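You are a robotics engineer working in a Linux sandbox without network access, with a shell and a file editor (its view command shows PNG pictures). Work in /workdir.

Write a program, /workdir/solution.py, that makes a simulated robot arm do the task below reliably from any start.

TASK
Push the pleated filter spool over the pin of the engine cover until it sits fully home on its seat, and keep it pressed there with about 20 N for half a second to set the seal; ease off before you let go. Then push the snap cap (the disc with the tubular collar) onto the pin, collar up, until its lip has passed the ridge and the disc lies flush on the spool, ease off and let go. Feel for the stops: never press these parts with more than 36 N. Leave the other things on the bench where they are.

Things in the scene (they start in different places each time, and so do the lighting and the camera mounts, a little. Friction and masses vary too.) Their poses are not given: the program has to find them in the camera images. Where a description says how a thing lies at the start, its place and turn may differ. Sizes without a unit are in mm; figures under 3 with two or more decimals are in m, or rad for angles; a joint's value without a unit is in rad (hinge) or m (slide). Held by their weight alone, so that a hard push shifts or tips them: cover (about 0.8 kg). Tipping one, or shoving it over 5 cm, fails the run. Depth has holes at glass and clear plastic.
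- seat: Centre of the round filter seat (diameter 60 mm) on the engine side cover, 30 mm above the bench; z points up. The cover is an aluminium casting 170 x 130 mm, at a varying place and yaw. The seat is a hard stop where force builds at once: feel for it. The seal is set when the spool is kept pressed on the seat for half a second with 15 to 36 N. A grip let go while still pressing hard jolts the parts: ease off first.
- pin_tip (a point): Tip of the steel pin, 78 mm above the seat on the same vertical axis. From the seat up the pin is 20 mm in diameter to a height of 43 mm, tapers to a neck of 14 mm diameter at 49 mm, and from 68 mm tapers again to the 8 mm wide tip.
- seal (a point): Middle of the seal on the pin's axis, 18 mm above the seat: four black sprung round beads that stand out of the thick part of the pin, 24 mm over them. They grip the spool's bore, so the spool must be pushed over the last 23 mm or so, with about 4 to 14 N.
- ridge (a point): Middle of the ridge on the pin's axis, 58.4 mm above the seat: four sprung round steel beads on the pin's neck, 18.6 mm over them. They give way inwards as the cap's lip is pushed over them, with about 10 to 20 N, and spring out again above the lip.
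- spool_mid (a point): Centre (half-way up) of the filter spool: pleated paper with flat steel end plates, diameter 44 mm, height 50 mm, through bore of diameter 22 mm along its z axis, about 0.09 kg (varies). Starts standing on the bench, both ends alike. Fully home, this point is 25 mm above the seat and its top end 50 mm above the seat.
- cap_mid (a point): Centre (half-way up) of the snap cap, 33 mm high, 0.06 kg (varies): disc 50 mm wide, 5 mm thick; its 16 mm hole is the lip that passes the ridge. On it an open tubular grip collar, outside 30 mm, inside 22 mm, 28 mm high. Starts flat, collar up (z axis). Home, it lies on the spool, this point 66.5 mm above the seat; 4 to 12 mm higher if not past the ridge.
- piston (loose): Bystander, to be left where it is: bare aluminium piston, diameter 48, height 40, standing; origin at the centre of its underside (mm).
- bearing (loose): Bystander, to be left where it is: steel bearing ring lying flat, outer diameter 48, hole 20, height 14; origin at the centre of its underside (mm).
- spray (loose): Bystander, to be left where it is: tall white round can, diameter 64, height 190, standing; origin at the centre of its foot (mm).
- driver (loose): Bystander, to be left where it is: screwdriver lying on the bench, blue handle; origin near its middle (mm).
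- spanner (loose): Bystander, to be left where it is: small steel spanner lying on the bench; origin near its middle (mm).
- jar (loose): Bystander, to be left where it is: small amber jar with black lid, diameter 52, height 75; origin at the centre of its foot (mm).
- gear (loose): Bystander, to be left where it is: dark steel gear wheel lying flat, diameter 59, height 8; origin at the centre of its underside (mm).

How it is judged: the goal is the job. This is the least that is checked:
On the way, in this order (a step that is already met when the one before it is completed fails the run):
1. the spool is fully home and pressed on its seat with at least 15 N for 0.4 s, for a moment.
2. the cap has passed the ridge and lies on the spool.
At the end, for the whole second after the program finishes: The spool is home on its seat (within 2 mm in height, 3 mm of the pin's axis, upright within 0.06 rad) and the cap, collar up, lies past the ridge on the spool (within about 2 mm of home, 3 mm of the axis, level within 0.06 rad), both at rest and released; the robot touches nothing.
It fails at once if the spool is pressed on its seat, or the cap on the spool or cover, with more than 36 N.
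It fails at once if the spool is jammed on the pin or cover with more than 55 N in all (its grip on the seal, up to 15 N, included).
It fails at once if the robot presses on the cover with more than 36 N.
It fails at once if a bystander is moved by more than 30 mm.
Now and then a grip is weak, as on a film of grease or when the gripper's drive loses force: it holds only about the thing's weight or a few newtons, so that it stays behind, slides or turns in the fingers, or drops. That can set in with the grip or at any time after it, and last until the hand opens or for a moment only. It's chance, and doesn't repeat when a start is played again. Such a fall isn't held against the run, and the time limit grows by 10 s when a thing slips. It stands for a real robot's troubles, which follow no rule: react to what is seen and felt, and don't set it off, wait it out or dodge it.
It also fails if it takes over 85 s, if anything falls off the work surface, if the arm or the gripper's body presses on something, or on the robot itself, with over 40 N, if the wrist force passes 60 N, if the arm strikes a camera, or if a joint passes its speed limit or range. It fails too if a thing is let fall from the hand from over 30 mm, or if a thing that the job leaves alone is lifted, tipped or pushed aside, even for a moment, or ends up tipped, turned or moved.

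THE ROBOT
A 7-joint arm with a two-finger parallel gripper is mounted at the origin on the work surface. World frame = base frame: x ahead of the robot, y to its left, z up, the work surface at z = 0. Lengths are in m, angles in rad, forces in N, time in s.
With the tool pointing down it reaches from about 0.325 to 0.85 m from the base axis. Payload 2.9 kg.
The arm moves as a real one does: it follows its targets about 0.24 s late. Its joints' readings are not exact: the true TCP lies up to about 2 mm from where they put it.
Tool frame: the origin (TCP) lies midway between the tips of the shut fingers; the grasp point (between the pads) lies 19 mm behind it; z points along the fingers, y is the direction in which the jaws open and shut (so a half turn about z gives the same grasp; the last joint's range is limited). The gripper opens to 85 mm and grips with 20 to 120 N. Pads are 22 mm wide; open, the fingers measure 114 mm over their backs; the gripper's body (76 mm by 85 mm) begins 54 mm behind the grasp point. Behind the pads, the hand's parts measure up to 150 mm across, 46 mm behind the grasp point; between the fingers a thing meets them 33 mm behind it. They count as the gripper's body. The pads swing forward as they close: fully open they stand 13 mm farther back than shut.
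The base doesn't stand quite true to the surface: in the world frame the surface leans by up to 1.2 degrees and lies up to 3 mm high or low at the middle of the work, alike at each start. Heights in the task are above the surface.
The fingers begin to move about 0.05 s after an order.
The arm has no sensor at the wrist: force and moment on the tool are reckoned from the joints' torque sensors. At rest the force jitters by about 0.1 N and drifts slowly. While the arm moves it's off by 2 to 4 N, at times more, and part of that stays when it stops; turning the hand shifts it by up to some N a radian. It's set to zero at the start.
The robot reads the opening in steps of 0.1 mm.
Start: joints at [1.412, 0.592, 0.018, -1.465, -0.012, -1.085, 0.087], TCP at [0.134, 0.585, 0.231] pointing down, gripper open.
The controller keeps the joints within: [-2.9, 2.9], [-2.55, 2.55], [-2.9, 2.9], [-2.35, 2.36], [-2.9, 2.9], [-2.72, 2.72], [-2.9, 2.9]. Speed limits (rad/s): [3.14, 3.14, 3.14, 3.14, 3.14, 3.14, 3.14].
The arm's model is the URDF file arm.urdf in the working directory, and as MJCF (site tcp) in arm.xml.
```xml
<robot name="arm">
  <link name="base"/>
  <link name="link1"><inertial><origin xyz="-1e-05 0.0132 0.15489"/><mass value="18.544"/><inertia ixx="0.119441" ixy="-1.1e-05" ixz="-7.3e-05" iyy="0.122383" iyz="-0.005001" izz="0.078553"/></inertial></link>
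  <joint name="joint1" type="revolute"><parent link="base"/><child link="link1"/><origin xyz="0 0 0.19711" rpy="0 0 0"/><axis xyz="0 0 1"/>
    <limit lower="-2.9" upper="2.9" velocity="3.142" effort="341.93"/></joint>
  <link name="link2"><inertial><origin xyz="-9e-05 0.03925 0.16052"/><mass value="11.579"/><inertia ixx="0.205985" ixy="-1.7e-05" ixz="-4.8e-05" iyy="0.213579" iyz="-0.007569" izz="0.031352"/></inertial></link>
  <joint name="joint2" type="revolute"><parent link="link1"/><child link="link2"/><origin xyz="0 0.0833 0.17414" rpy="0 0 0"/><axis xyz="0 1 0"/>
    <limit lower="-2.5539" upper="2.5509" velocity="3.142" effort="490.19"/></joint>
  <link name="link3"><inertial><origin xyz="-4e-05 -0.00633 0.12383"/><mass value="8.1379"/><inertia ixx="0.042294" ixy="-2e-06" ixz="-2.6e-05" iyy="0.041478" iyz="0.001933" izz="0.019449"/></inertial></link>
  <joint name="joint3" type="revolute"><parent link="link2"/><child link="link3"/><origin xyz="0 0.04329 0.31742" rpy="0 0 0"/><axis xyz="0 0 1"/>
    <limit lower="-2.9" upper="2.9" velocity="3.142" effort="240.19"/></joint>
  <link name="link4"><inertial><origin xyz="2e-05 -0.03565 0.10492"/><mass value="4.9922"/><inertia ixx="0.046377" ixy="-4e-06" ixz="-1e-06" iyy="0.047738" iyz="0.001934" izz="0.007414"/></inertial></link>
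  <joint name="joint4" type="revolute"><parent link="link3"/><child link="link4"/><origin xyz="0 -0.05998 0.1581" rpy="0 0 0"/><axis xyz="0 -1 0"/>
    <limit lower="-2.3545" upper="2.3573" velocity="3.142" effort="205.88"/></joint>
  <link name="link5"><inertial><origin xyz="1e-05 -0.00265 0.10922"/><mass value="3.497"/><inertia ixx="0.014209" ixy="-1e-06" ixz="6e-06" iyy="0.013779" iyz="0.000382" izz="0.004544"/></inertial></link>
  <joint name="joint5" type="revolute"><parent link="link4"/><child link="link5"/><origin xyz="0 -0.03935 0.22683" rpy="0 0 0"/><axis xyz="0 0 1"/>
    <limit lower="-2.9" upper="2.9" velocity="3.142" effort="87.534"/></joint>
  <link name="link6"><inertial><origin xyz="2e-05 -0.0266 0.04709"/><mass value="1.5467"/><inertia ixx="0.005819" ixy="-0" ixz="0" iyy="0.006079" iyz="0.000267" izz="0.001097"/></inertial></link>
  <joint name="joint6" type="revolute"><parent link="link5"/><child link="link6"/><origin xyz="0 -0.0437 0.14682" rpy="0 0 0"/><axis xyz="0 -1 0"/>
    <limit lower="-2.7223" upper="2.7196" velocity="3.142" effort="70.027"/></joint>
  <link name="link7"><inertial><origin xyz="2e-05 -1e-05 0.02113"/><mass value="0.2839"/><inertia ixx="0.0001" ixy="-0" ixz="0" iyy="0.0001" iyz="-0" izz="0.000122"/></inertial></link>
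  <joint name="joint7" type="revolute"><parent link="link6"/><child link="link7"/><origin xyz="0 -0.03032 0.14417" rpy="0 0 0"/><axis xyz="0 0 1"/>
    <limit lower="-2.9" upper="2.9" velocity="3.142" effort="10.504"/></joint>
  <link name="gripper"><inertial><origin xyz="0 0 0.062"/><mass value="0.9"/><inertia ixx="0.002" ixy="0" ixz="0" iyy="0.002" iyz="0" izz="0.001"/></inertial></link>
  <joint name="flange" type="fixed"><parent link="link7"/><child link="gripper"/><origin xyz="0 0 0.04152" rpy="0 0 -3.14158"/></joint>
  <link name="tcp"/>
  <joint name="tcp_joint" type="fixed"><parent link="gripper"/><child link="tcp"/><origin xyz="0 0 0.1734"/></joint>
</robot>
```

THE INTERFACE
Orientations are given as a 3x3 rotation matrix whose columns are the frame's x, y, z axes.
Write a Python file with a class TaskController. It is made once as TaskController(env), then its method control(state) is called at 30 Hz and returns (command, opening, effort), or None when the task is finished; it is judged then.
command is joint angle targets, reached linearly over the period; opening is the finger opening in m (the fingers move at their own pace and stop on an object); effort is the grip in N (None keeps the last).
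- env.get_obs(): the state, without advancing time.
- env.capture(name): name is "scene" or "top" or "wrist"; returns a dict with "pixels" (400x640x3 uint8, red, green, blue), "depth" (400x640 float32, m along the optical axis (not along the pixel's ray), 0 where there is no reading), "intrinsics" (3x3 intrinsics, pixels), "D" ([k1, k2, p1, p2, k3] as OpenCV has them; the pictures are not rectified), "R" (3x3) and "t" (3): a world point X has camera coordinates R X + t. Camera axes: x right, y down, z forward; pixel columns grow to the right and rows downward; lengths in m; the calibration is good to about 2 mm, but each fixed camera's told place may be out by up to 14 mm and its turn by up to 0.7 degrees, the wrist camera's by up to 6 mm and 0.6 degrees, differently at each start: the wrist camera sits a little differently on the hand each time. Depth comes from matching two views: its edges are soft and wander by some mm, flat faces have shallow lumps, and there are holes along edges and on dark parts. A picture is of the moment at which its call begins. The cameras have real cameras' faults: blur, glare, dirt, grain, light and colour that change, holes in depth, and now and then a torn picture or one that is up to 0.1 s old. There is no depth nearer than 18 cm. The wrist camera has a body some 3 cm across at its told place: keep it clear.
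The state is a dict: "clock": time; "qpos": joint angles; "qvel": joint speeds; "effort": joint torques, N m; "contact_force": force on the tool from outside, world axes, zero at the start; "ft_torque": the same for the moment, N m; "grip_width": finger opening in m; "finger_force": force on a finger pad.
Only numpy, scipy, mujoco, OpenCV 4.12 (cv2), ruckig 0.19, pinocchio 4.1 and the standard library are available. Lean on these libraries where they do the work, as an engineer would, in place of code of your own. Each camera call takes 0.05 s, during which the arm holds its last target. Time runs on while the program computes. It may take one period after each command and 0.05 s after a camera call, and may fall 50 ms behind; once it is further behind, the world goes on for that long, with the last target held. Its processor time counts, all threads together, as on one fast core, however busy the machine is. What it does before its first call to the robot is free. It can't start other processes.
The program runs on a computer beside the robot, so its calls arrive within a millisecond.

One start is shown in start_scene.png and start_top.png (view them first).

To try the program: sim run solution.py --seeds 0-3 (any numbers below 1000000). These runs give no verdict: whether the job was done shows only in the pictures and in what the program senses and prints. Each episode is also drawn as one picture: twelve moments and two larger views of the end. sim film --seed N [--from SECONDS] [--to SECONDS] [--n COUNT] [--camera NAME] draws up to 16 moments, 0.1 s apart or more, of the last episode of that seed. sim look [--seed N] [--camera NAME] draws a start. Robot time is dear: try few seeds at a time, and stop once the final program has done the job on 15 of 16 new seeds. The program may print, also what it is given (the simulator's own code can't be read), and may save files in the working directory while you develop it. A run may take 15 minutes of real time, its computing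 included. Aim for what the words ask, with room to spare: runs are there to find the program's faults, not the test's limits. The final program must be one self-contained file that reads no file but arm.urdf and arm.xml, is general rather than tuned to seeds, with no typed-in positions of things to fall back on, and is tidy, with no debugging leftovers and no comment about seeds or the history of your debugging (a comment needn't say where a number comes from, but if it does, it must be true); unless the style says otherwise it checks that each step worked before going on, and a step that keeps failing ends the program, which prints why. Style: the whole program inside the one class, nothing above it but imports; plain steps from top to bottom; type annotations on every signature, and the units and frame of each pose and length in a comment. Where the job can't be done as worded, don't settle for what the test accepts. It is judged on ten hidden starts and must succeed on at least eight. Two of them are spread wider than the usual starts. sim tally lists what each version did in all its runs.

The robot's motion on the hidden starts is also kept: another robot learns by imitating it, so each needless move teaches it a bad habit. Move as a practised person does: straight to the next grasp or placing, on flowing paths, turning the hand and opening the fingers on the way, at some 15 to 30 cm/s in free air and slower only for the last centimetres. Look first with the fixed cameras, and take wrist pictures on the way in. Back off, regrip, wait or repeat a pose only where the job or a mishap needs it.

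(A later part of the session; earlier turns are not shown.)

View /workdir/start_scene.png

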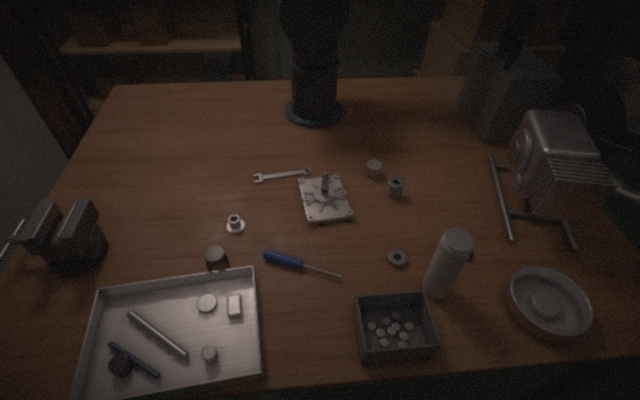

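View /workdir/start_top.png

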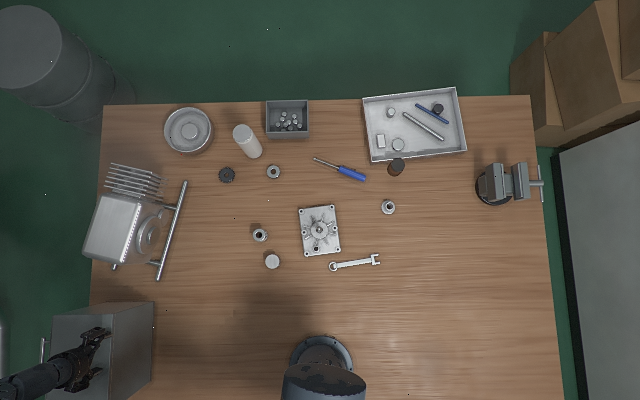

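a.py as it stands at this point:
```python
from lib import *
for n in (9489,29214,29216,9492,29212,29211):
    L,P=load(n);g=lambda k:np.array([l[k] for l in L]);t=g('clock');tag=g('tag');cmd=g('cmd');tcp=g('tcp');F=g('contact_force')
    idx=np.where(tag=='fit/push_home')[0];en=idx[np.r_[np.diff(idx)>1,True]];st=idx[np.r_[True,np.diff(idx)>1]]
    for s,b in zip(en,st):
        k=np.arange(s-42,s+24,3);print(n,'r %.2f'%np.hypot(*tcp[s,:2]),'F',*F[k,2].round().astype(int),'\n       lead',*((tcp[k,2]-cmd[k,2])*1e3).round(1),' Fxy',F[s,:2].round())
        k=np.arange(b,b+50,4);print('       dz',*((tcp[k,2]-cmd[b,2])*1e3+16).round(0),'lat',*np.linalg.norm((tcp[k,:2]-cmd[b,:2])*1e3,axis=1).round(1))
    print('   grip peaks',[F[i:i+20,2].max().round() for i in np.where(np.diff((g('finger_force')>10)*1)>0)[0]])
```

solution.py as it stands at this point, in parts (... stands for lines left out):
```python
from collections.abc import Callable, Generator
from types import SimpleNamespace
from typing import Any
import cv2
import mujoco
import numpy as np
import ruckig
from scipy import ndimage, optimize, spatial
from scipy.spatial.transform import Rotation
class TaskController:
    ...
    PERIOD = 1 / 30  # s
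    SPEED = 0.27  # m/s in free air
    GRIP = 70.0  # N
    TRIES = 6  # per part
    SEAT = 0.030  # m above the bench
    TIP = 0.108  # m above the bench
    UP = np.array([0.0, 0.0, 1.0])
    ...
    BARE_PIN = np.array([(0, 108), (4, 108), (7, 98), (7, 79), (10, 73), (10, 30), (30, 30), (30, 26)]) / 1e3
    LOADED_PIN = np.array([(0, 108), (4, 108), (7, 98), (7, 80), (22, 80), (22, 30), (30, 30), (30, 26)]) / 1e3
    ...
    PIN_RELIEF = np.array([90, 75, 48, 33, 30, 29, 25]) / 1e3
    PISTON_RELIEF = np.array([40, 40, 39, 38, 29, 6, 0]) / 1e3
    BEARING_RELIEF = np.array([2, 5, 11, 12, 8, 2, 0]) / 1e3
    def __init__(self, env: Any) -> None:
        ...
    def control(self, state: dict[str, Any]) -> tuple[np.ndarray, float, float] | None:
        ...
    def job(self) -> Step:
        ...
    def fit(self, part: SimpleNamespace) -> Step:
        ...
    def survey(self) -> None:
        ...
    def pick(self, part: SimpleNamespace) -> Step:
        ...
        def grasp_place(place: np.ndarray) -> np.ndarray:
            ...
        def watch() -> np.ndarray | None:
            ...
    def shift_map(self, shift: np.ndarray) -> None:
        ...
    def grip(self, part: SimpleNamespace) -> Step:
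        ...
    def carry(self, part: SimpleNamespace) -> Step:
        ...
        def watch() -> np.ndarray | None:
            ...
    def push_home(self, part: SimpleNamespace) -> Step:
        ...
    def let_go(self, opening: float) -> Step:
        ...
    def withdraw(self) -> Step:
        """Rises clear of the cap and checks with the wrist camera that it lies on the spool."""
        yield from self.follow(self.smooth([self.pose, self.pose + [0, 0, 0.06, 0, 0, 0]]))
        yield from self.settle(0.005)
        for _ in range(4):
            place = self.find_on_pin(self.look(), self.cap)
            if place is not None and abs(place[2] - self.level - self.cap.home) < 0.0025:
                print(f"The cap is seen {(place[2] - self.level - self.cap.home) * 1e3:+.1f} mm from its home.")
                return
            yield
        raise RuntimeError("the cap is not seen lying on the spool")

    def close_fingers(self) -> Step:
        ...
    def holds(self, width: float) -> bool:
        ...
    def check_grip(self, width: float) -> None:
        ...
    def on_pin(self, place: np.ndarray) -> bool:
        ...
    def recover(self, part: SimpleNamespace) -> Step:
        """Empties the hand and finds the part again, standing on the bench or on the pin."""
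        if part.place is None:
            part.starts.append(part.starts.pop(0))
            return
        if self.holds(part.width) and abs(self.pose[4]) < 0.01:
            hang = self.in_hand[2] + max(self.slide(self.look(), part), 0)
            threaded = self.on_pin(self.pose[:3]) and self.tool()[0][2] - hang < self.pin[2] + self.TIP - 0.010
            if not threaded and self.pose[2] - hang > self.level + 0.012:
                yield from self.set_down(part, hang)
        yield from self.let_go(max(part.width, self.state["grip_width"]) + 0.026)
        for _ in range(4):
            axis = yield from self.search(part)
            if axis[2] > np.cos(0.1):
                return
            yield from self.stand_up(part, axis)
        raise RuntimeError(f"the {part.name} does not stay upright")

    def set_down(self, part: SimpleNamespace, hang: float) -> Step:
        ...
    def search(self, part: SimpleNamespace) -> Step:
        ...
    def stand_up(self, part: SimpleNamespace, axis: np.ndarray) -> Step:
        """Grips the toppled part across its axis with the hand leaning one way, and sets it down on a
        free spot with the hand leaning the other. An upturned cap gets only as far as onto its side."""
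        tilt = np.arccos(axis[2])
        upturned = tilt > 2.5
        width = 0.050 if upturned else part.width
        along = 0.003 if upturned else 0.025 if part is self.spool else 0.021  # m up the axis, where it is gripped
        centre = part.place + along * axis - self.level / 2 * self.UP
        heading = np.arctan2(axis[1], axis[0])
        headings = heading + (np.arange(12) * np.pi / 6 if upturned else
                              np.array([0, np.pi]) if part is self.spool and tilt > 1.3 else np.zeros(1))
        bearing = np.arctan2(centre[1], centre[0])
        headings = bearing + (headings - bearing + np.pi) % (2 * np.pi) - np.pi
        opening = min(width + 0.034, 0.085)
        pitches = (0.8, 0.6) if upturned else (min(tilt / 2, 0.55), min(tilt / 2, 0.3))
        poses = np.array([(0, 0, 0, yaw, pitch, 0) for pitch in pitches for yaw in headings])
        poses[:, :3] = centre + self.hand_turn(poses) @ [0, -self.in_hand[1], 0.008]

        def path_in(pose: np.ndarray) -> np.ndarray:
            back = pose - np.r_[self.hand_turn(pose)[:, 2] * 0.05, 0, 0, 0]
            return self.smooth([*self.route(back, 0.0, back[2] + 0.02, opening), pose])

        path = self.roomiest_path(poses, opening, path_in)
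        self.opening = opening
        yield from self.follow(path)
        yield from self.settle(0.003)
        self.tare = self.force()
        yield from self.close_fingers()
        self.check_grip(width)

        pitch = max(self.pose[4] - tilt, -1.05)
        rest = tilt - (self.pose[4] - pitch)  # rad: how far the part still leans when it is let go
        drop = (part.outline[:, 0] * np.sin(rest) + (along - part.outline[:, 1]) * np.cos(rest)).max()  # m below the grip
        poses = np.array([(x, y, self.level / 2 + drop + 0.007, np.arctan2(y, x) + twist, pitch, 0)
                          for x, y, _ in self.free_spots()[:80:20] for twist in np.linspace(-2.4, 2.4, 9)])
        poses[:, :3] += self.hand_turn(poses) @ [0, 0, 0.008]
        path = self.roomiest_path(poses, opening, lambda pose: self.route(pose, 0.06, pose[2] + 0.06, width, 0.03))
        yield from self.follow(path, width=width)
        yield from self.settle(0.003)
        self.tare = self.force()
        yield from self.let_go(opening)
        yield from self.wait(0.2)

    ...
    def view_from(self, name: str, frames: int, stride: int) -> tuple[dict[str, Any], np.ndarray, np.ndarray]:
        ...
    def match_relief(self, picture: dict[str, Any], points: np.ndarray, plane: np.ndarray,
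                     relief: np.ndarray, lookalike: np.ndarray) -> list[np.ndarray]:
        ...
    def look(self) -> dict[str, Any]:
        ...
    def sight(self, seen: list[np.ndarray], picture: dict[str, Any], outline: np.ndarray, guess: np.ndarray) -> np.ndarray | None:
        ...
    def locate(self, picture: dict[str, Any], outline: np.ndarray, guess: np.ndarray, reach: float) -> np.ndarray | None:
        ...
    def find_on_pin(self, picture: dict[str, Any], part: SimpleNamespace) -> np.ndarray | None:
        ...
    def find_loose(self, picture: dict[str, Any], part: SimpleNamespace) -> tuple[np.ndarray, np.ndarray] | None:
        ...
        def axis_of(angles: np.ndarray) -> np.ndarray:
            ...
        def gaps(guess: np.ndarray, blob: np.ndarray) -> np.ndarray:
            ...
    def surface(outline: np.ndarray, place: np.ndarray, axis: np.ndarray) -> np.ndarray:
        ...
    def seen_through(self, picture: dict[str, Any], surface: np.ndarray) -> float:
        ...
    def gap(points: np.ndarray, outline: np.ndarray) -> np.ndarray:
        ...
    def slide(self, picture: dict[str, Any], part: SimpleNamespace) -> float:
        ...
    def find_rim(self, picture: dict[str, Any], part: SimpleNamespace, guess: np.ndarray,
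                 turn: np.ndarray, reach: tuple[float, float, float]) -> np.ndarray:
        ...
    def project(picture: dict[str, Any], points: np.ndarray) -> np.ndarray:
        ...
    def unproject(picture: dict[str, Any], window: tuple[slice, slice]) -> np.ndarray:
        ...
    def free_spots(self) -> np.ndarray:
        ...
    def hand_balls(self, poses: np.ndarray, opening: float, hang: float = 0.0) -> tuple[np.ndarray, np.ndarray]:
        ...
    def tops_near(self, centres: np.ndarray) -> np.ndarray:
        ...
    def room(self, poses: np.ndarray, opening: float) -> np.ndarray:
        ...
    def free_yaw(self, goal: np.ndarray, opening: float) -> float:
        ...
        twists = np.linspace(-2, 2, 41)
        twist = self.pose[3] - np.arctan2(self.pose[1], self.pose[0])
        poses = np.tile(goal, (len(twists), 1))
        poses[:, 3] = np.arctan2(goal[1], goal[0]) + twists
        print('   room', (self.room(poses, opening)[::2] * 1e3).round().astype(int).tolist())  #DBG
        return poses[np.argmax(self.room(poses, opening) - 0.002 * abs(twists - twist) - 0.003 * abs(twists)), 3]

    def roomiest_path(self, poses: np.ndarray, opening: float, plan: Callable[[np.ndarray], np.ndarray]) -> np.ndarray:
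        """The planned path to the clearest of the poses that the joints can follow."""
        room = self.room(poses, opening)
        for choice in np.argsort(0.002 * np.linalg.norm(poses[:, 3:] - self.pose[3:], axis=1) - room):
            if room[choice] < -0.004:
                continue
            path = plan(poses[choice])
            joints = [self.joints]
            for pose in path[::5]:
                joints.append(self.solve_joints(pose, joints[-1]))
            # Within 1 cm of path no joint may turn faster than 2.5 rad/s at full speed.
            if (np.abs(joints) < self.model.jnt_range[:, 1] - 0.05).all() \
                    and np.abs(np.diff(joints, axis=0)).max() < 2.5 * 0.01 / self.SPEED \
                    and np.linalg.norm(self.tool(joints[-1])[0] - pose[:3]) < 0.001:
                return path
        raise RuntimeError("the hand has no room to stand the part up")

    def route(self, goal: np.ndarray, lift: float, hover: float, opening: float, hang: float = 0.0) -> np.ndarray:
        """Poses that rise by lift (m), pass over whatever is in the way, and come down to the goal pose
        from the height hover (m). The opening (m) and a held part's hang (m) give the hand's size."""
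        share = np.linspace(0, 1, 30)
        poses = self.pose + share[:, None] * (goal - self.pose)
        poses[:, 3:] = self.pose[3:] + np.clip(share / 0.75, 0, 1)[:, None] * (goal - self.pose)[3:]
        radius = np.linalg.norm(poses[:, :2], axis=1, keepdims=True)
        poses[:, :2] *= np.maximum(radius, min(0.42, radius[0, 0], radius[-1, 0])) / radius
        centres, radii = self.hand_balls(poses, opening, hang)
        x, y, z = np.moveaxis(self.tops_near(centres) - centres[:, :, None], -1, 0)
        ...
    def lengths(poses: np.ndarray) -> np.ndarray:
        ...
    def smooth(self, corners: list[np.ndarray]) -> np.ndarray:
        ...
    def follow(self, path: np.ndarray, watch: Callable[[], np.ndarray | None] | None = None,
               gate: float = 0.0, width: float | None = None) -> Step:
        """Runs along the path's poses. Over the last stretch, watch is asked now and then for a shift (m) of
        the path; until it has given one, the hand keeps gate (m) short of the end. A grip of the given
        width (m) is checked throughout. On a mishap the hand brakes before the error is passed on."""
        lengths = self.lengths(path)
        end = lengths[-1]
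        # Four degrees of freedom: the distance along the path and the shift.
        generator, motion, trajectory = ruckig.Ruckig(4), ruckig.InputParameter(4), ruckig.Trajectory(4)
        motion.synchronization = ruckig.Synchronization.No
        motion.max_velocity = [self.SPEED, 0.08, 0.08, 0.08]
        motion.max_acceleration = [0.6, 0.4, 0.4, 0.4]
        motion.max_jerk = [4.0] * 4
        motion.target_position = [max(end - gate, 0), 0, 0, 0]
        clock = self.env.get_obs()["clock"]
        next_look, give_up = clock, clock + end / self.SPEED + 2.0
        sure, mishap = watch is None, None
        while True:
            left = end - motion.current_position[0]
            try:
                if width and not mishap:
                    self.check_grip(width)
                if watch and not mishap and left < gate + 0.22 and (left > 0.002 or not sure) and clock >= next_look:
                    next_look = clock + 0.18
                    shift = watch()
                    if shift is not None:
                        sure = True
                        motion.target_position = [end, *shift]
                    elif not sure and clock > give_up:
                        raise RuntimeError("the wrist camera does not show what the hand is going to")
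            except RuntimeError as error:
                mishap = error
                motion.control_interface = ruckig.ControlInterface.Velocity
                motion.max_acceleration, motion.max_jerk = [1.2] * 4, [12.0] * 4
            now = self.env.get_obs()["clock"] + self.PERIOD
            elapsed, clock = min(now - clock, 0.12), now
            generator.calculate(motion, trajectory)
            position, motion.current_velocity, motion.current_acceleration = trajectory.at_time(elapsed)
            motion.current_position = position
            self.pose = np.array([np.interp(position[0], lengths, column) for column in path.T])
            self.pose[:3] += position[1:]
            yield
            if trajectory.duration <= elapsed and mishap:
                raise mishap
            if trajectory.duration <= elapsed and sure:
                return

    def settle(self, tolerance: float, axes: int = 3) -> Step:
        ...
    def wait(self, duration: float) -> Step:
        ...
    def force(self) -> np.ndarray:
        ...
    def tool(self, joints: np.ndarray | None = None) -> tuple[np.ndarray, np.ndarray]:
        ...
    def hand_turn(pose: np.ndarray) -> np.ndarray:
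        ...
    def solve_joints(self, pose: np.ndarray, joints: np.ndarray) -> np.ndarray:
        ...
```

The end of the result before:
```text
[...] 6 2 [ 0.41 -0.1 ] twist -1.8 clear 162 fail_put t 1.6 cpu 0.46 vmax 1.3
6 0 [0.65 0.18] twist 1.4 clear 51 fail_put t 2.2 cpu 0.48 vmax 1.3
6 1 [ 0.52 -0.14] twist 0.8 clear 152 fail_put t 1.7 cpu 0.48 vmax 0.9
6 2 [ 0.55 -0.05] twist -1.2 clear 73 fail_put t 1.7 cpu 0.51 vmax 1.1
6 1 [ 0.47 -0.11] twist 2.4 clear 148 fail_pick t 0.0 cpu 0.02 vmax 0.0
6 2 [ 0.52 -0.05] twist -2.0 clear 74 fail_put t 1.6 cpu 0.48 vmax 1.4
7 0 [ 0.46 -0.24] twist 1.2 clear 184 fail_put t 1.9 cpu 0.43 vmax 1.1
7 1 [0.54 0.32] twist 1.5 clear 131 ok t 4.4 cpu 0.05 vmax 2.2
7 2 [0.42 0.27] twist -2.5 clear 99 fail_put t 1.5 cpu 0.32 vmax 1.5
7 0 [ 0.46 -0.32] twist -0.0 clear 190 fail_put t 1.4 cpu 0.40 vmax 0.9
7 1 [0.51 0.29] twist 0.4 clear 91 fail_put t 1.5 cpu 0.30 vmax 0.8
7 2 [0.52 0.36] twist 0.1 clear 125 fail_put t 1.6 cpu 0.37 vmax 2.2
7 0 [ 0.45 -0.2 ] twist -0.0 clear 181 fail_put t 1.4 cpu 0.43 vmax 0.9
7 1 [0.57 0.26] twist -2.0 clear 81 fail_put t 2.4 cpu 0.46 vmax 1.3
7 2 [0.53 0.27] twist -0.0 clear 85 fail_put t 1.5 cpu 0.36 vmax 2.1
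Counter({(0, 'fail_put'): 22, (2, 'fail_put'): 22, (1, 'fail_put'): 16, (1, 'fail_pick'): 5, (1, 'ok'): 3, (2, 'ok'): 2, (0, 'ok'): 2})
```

```bash
cd /workdir; cat > e4.py <<'E'
exec(open('ed.py').read())
between('    def roomiest_path','    def route','''    def roomiest_path(self, poses: np.ndarray, opening: float,
                      plan: Callable[[np.ndarray], np.ndarray]) -> tuple[np.ndarray, float]:
        """The planned path to the clearest of the poses that the joints can follow, and a speed (m/s) for it."""
        room = self.room(poses, opening)
        effort = np.linalg.norm((poses - self.pose) * [3, 3, 3, 1, 1, 1], axis=1)
        for choice in np.argsort(0.002 * effort - room):
            if room[choice] < -0.004:
                continue
            path = plan(poses[choice])[::-5][::-1]
            joints = [self.joints]
            for pose in path:
                joints.append(self.solve_joints(pose, joints[-1]))
            # The poses are 1 cm apart, and no joint is to turn faster than 2 rad/s.
            speed = min(self.SPEED, 2.0 * 0.01 / np.abs(np.diff(joints, axis=0)).max())
            if speed > 0.08 and (np.abs(joints) < self.model.jnt_range[:, 1] - 0.05).all():
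                return plan(poses[choice]), speed
        raise RuntimeError("the hand has no way to stand the part up")

''')
R('''            path = plan(poses[choice])[::-5][::-1]
            joints = [self.joints]
            for pose in path:''','''            path = plan(poses[choice])
            joints = [self.joints]
            for pose in (*path[::5], path[-1]):''')
R("return plan(poses[choice]), speed","return path, speed")
R("# The poses are 1 cm apart","# These poses are 1 cm apart")
R('''        path = self.roomiest_path(poses, opening, path_in)
        self.opening = opening
        yield from self.follow(path)''','''        path, speed = self.roomiest_path(poses, opening, path_in)
        self.opening = opening
        yield from self.follow(path, speed=speed)''')
R("path = self.roomiest_path(poses, opening, lambda","path, speed = self.roomiest_path(poses, opening, lambda")
R("self.follow(path, width=width)","self.follow(path, width=width, speed=speed)")
R("width: float | None = None) -> Step:","width: float | None = None, speed: float = SPEED) -> Step:")
R("[self.SPEED, 0.08, 0.08, 0.08]","[speed, 0.08, 0.08, 0.08]")
R("end / self.SPEED + 2.0","end / speed + 2.0")
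R("Runs along the path's poses. Over the last stretch, watch is asked now and then for a shift (m) of\n        the path;","Runs along the path's poses at the speed (m/s). Over the last stretch, watch is asked now and then\n        for a shift (m) of the path;")
R("0.026)\n        for _ in range(4)","0.026)\n        for _ in range(4)")
save()
E
python e4.py; python off3.py
```

```text
0 1 [0.5 0.2] twist 1.9 clear 122 ok t 5.2 cpu 0.05 vmax 2.3
0 1 [0.56 0.23] twist -2.1 clear 176 fail_put t 2.4 cpu 0.46 vmax 1.3
1 1 [0.45 0.14] twist 2.4 clear 35 fail_pick t 0.0 cpu 0.03 vmax 0.0
2 1 [ 0.63 -0.16] twist -2.5 clear 92 ok t 4.8 cpu 0.03 vmax 2.3
2 1 [ 0.68 -0.07] twist -3.1 clear 39 fail_put t 6.6 cpu 0.68 vmax 2.2
3 1 [0.43 0.29] twist -2.9 clear 150 fail_put t 2.9 cpu 0.49 vmax 1.8
3 1 [0.49 0.15] twist -2.7 clear 56 fail_put t 2.8 cpu 0.50 vmax 1.3
4 1 [0.48 0.14] twist 2.9 clear 65 fail_pick t 0.0 cpu 0.03 vmax 0.0
5 1 [0.56 0.38] twist 2.4 clear 103 ok t 5.3 cpu 0.05 vmax 2.5
5 1 [0.58 0.25] twist 3.0 clear 59 fail_pick t 0.0 cpu 0.03 vmax 0.0
5 1 [0.5  0.32] twist -1.0 clear 154 ok t 7.0 cpu 0.21 vmax 7.8
6 0 [0.69 0.18] twist -1.7 clear 51 ok t 12.7 cpu 0.39 vmax 2.0
6 0 [0.65 0.18] twist 1.4 clear 51 ok t 13.7 cpu 0.37 vmax 2.0
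6 1 [ 0.47 -0.11] twist 2.4 clear 148 fail_pick t 0.0 cpu 0.03 vmax 0.0
7 1 [0.57 0.26] twist -2.0 clear 81 fail_put t 2.4 cpu 0.46 vmax 1.3
Counter({(0, 'ok'): 24, (2, 'ok'): 24, (1, 'ok'): 15, (1, 'fail_put'): 5, (1, 'fail_pick'): 4})
```

```bash
cd /workdir; cat > e5.py <<'E'
exec(open('ed.py').read())
between('    def roomiest_path','    def route','''    def roomiest_path(self, poses: np.ndarray, opening: float, plan: Callable[[np.ndarray], np.ndarray]) -> np.ndarray:
        """The planned path to the clearest of the poses that the joints can follow."""
        room = self.room(poses, opening)
        effort = np.linalg.norm((poses - self.pose) * [3, 3, 3, 1, 1, 1], axis=1)
        for choice in np.argsort(0.002 * effort - room):
            if room[choice] > -0.004:
                path = plan(poses[choice])
                if self.safe_speed(path):
                    return path
        raise RuntimeError("the hand has no way to stand the part up")

    def safe_speed(self, path: np.ndarray) -> float:
        """The speed (m/s) along the path at which no joint turns faster than 2 rad/s.
        Zero if it takes a joint to the end of its range or straightens the elbow or the wrist."""
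        joints = [self.joints]
        for pose in (*path[::5], path[-1]):  # 1 cm apart
            joints.append(self.solve_joints(pose, joints[-1]))
            if (abs(joints[-1]) > self.model.jnt_range[:, 1] - 0.03).any() or joints[-1][[3, 5]].max() > -0.15:
                return 0.0
        return min(self.SPEED, 2.0 * 0.01 / (np.abs(np.diff(joints, axis=0)).max() + 1e-6))

''')
R('''        path, speed = self.roomiest_path(poses, opening, path_in)
        self.opening = opening
        yield from self.follow(path, speed=speed)''','''        self.opening = opening
        yield from self.follow(self.roomiest_path(poses, opening, path_in))''')
R("path, speed = self.roomiest_path(poses, opening, lambda","path = self.roomiest_path(poses, opening, lambda")
R("self.follow(path, width=width, speed=speed)","self.follow(path, width=width)")
R(", speed: float = SPEED) -> Step:",") -> Step:")
R(" at the speed (m/s). Over",". Over")
R('''        lengths = self.lengths(path)
        end = lengths[-1]
''','''        speed = self.safe_speed(path)
        if not speed:
            raise RuntimeError("the way is out of the arm's reach")
        lengths = self.lengths(path)
        end = lengths[-1]
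''')
R("(min(tilt / 2, 0.55), min(tilt / 2, 0.3))","np.minimum(tilt / 2, (0.55, 0.3, 0.05))")
R("effort = np.linalg.norm((poses - self.pose) * [3, 3, 3, 1, 1, 1], axis=1)","effort = np.linalg.norm((poses - self.pose)[:, :4] * [3, 3, 3, 1], axis=1)")
R("        pitch = max(self.pose[4] - tilt, -1.05)\n","        # The cap, with its wide disc, falls flat from a good lean.\n        pitch = max(self.pose[4] - tilt + (min(0.6, tilt / 3) if part is self.cap else 0.0), -1.05)\n")
R("for twist in np.linspace(-2.4, 2.4, 9)","for twist in np.linspace(-2.5, 2.5, 11)")
save()
E
python e5.py; python off3.py; python - <<'E'
import numpy as np
from solution import TaskController
class Env:
    def get_obs(s): return dict(qpos=np.array([1.412,0.592,0.018,-1.465,-0.012,-1.085,0.087]),clock=0.)
c=TaskController(Env())
for z in (.014,.15,.34):
  for r in (.3,.33,.36,.45,.6,.75,.8,.85):
    q=c.joints.copy()
    for u in np.linspace(0,1,80): b=1.345*(1-u);rr=.6+(r-.6)*u;q=c.solve_joints(np.array([rr*np.cos(b),rr*np.sin(b),.23+(z-.23)*u,b,0,0]),q)
    print(z,r,q.round(2))
E
```

```text
2 1 [ 0.63 -0.16] twist -2.5 clear 92 ok t 6.1 cpu 0.04 vmax 2.3
2 1 [ 0.68 -0.07] twist -3.1 clear 39 fail_pick t 0.0 cpu 0.04 vmax 0.0
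3 1 [0.43 0.29] twist -2.9 clear 150 ok t 13.0 cpu 0.06 vmax 2.5
3 1 [0.49 0.15] twist -2.7 clear 56 fail_put t 2.8 cpu 0.45 vmax 1.3
5 1 [0.56 0.38] twist 2.4 clear 103 ok t 8.0 cpu 0.06 vmax 2.2
5 1 [0.58 0.25] twist 3.0 clear 59 fail_pick t 0.0 cpu 0.04 vmax 0.0
6 1 [ 0.49 -0.01] twist 1.8 clear 40 ok t 4.6 cpu 0.04 vmax 2.3
6 1 [ 0.47 -0.11] twist 2.4 clear 148 ok t 4.6 cpu 0.05 vmax 2.3
7 1 [0.57 0.26] twist -2.0 clear 81 fail_put t 2.4 cpu 0.38 vmax 1.3
Counter({(0, 'ok'): 24, (2, 'ok'): 24, (1, 'ok'): 20, (1, 'fail_pick'): 2, (1, 'fail_put'): 2})
0.014 0.3 [ 0.14  0.65  0.02 -2.56 -0.43  0.07  0.59]
0.014 0.33 [ 0.12  0.66  0.02 -2.44 -0.23 -0.05  0.37]
0.014 0.36 [ 0.12  0.67  0.02 -2.33 -0.08 -0.15  0.21]
0.014 0.45 [ 0.09  0.73  0.02 -2.07 -0.04 -0.35  0.14]
0.014 0.6 [ 0.07  0.89  0.02 -1.6  -0.02 -0.65  0.1 ]
0.014 0.75 [ 0.05  1.13  0.02 -1.   -0.02 -1.01  0.07]
0.014 0.8 [ 0.05  1.26  0.02 -0.71 -0.02 -1.18  0.07]
0.014 0.85 [ 0.05  1.53  0.02 -0.08 -0.02 -1.53  0.06]
0.15 0.3 [ 0.14  0.23  0.02 -2.39 -0.01 -0.52  0.17]
0.15 0.33 [ 0.13  0.28  0.02 -2.32 -0.01 -0.55  0.15]
0.15 0.36 [ 0.12  0.32  0.02 -2.24 -0.01 -0.58  0.14]
0.15 0.45 [ 0.09  0.45  0.02 -2.   -0.01 -0.69  0.12]
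0.15 0.6 [ 0.07  0.68  0.02 -1.55 -0.01 -0.91  0.09]
0.15 0.75 [ 0.06  0.98  0.02 -0.93 -0.02 -1.23  0.07]
0.15 0.8 [ 0.05  1.13  0.02 -0.62 -0.02 -1.4   0.06]
0.15 0.85 [ 0.06  1.52  0.02  0.25 -0.02 -1.87  0.05]
0.34 0.3 [ 0.14 -0.11  0.02 -2.08  0.   -1.17  0.15]
0.34 0.33 [ 0.12 -0.04  0.02 -2.02  0.   -1.17  0.14]
0.34 0.36 [ 0.11  0.02  0.02 -1.95 -0.   -1.16  0.13]
0.34 0.45 [ 0.09  0.21  0.02 -1.74 -0.   -1.19  0.11]
0.34 0.6 [ 0.07  0.51  0.02 -1.29 -0.01 -1.34  0.08]
0.34 0.75 [ 0.06  0.91  0.02 -0.56 -0.01 -1.67  0.07]
0.34 0.8 [ 0.06  1.11  0.02 -0.17 -0.02 -1.87  0.06]
0.34 0.85 [ 4.399e+01  3.962e+01  2.000e-02  3.300e+00  5.098e+01 -1.377e+01
 -4.236e+01]
```

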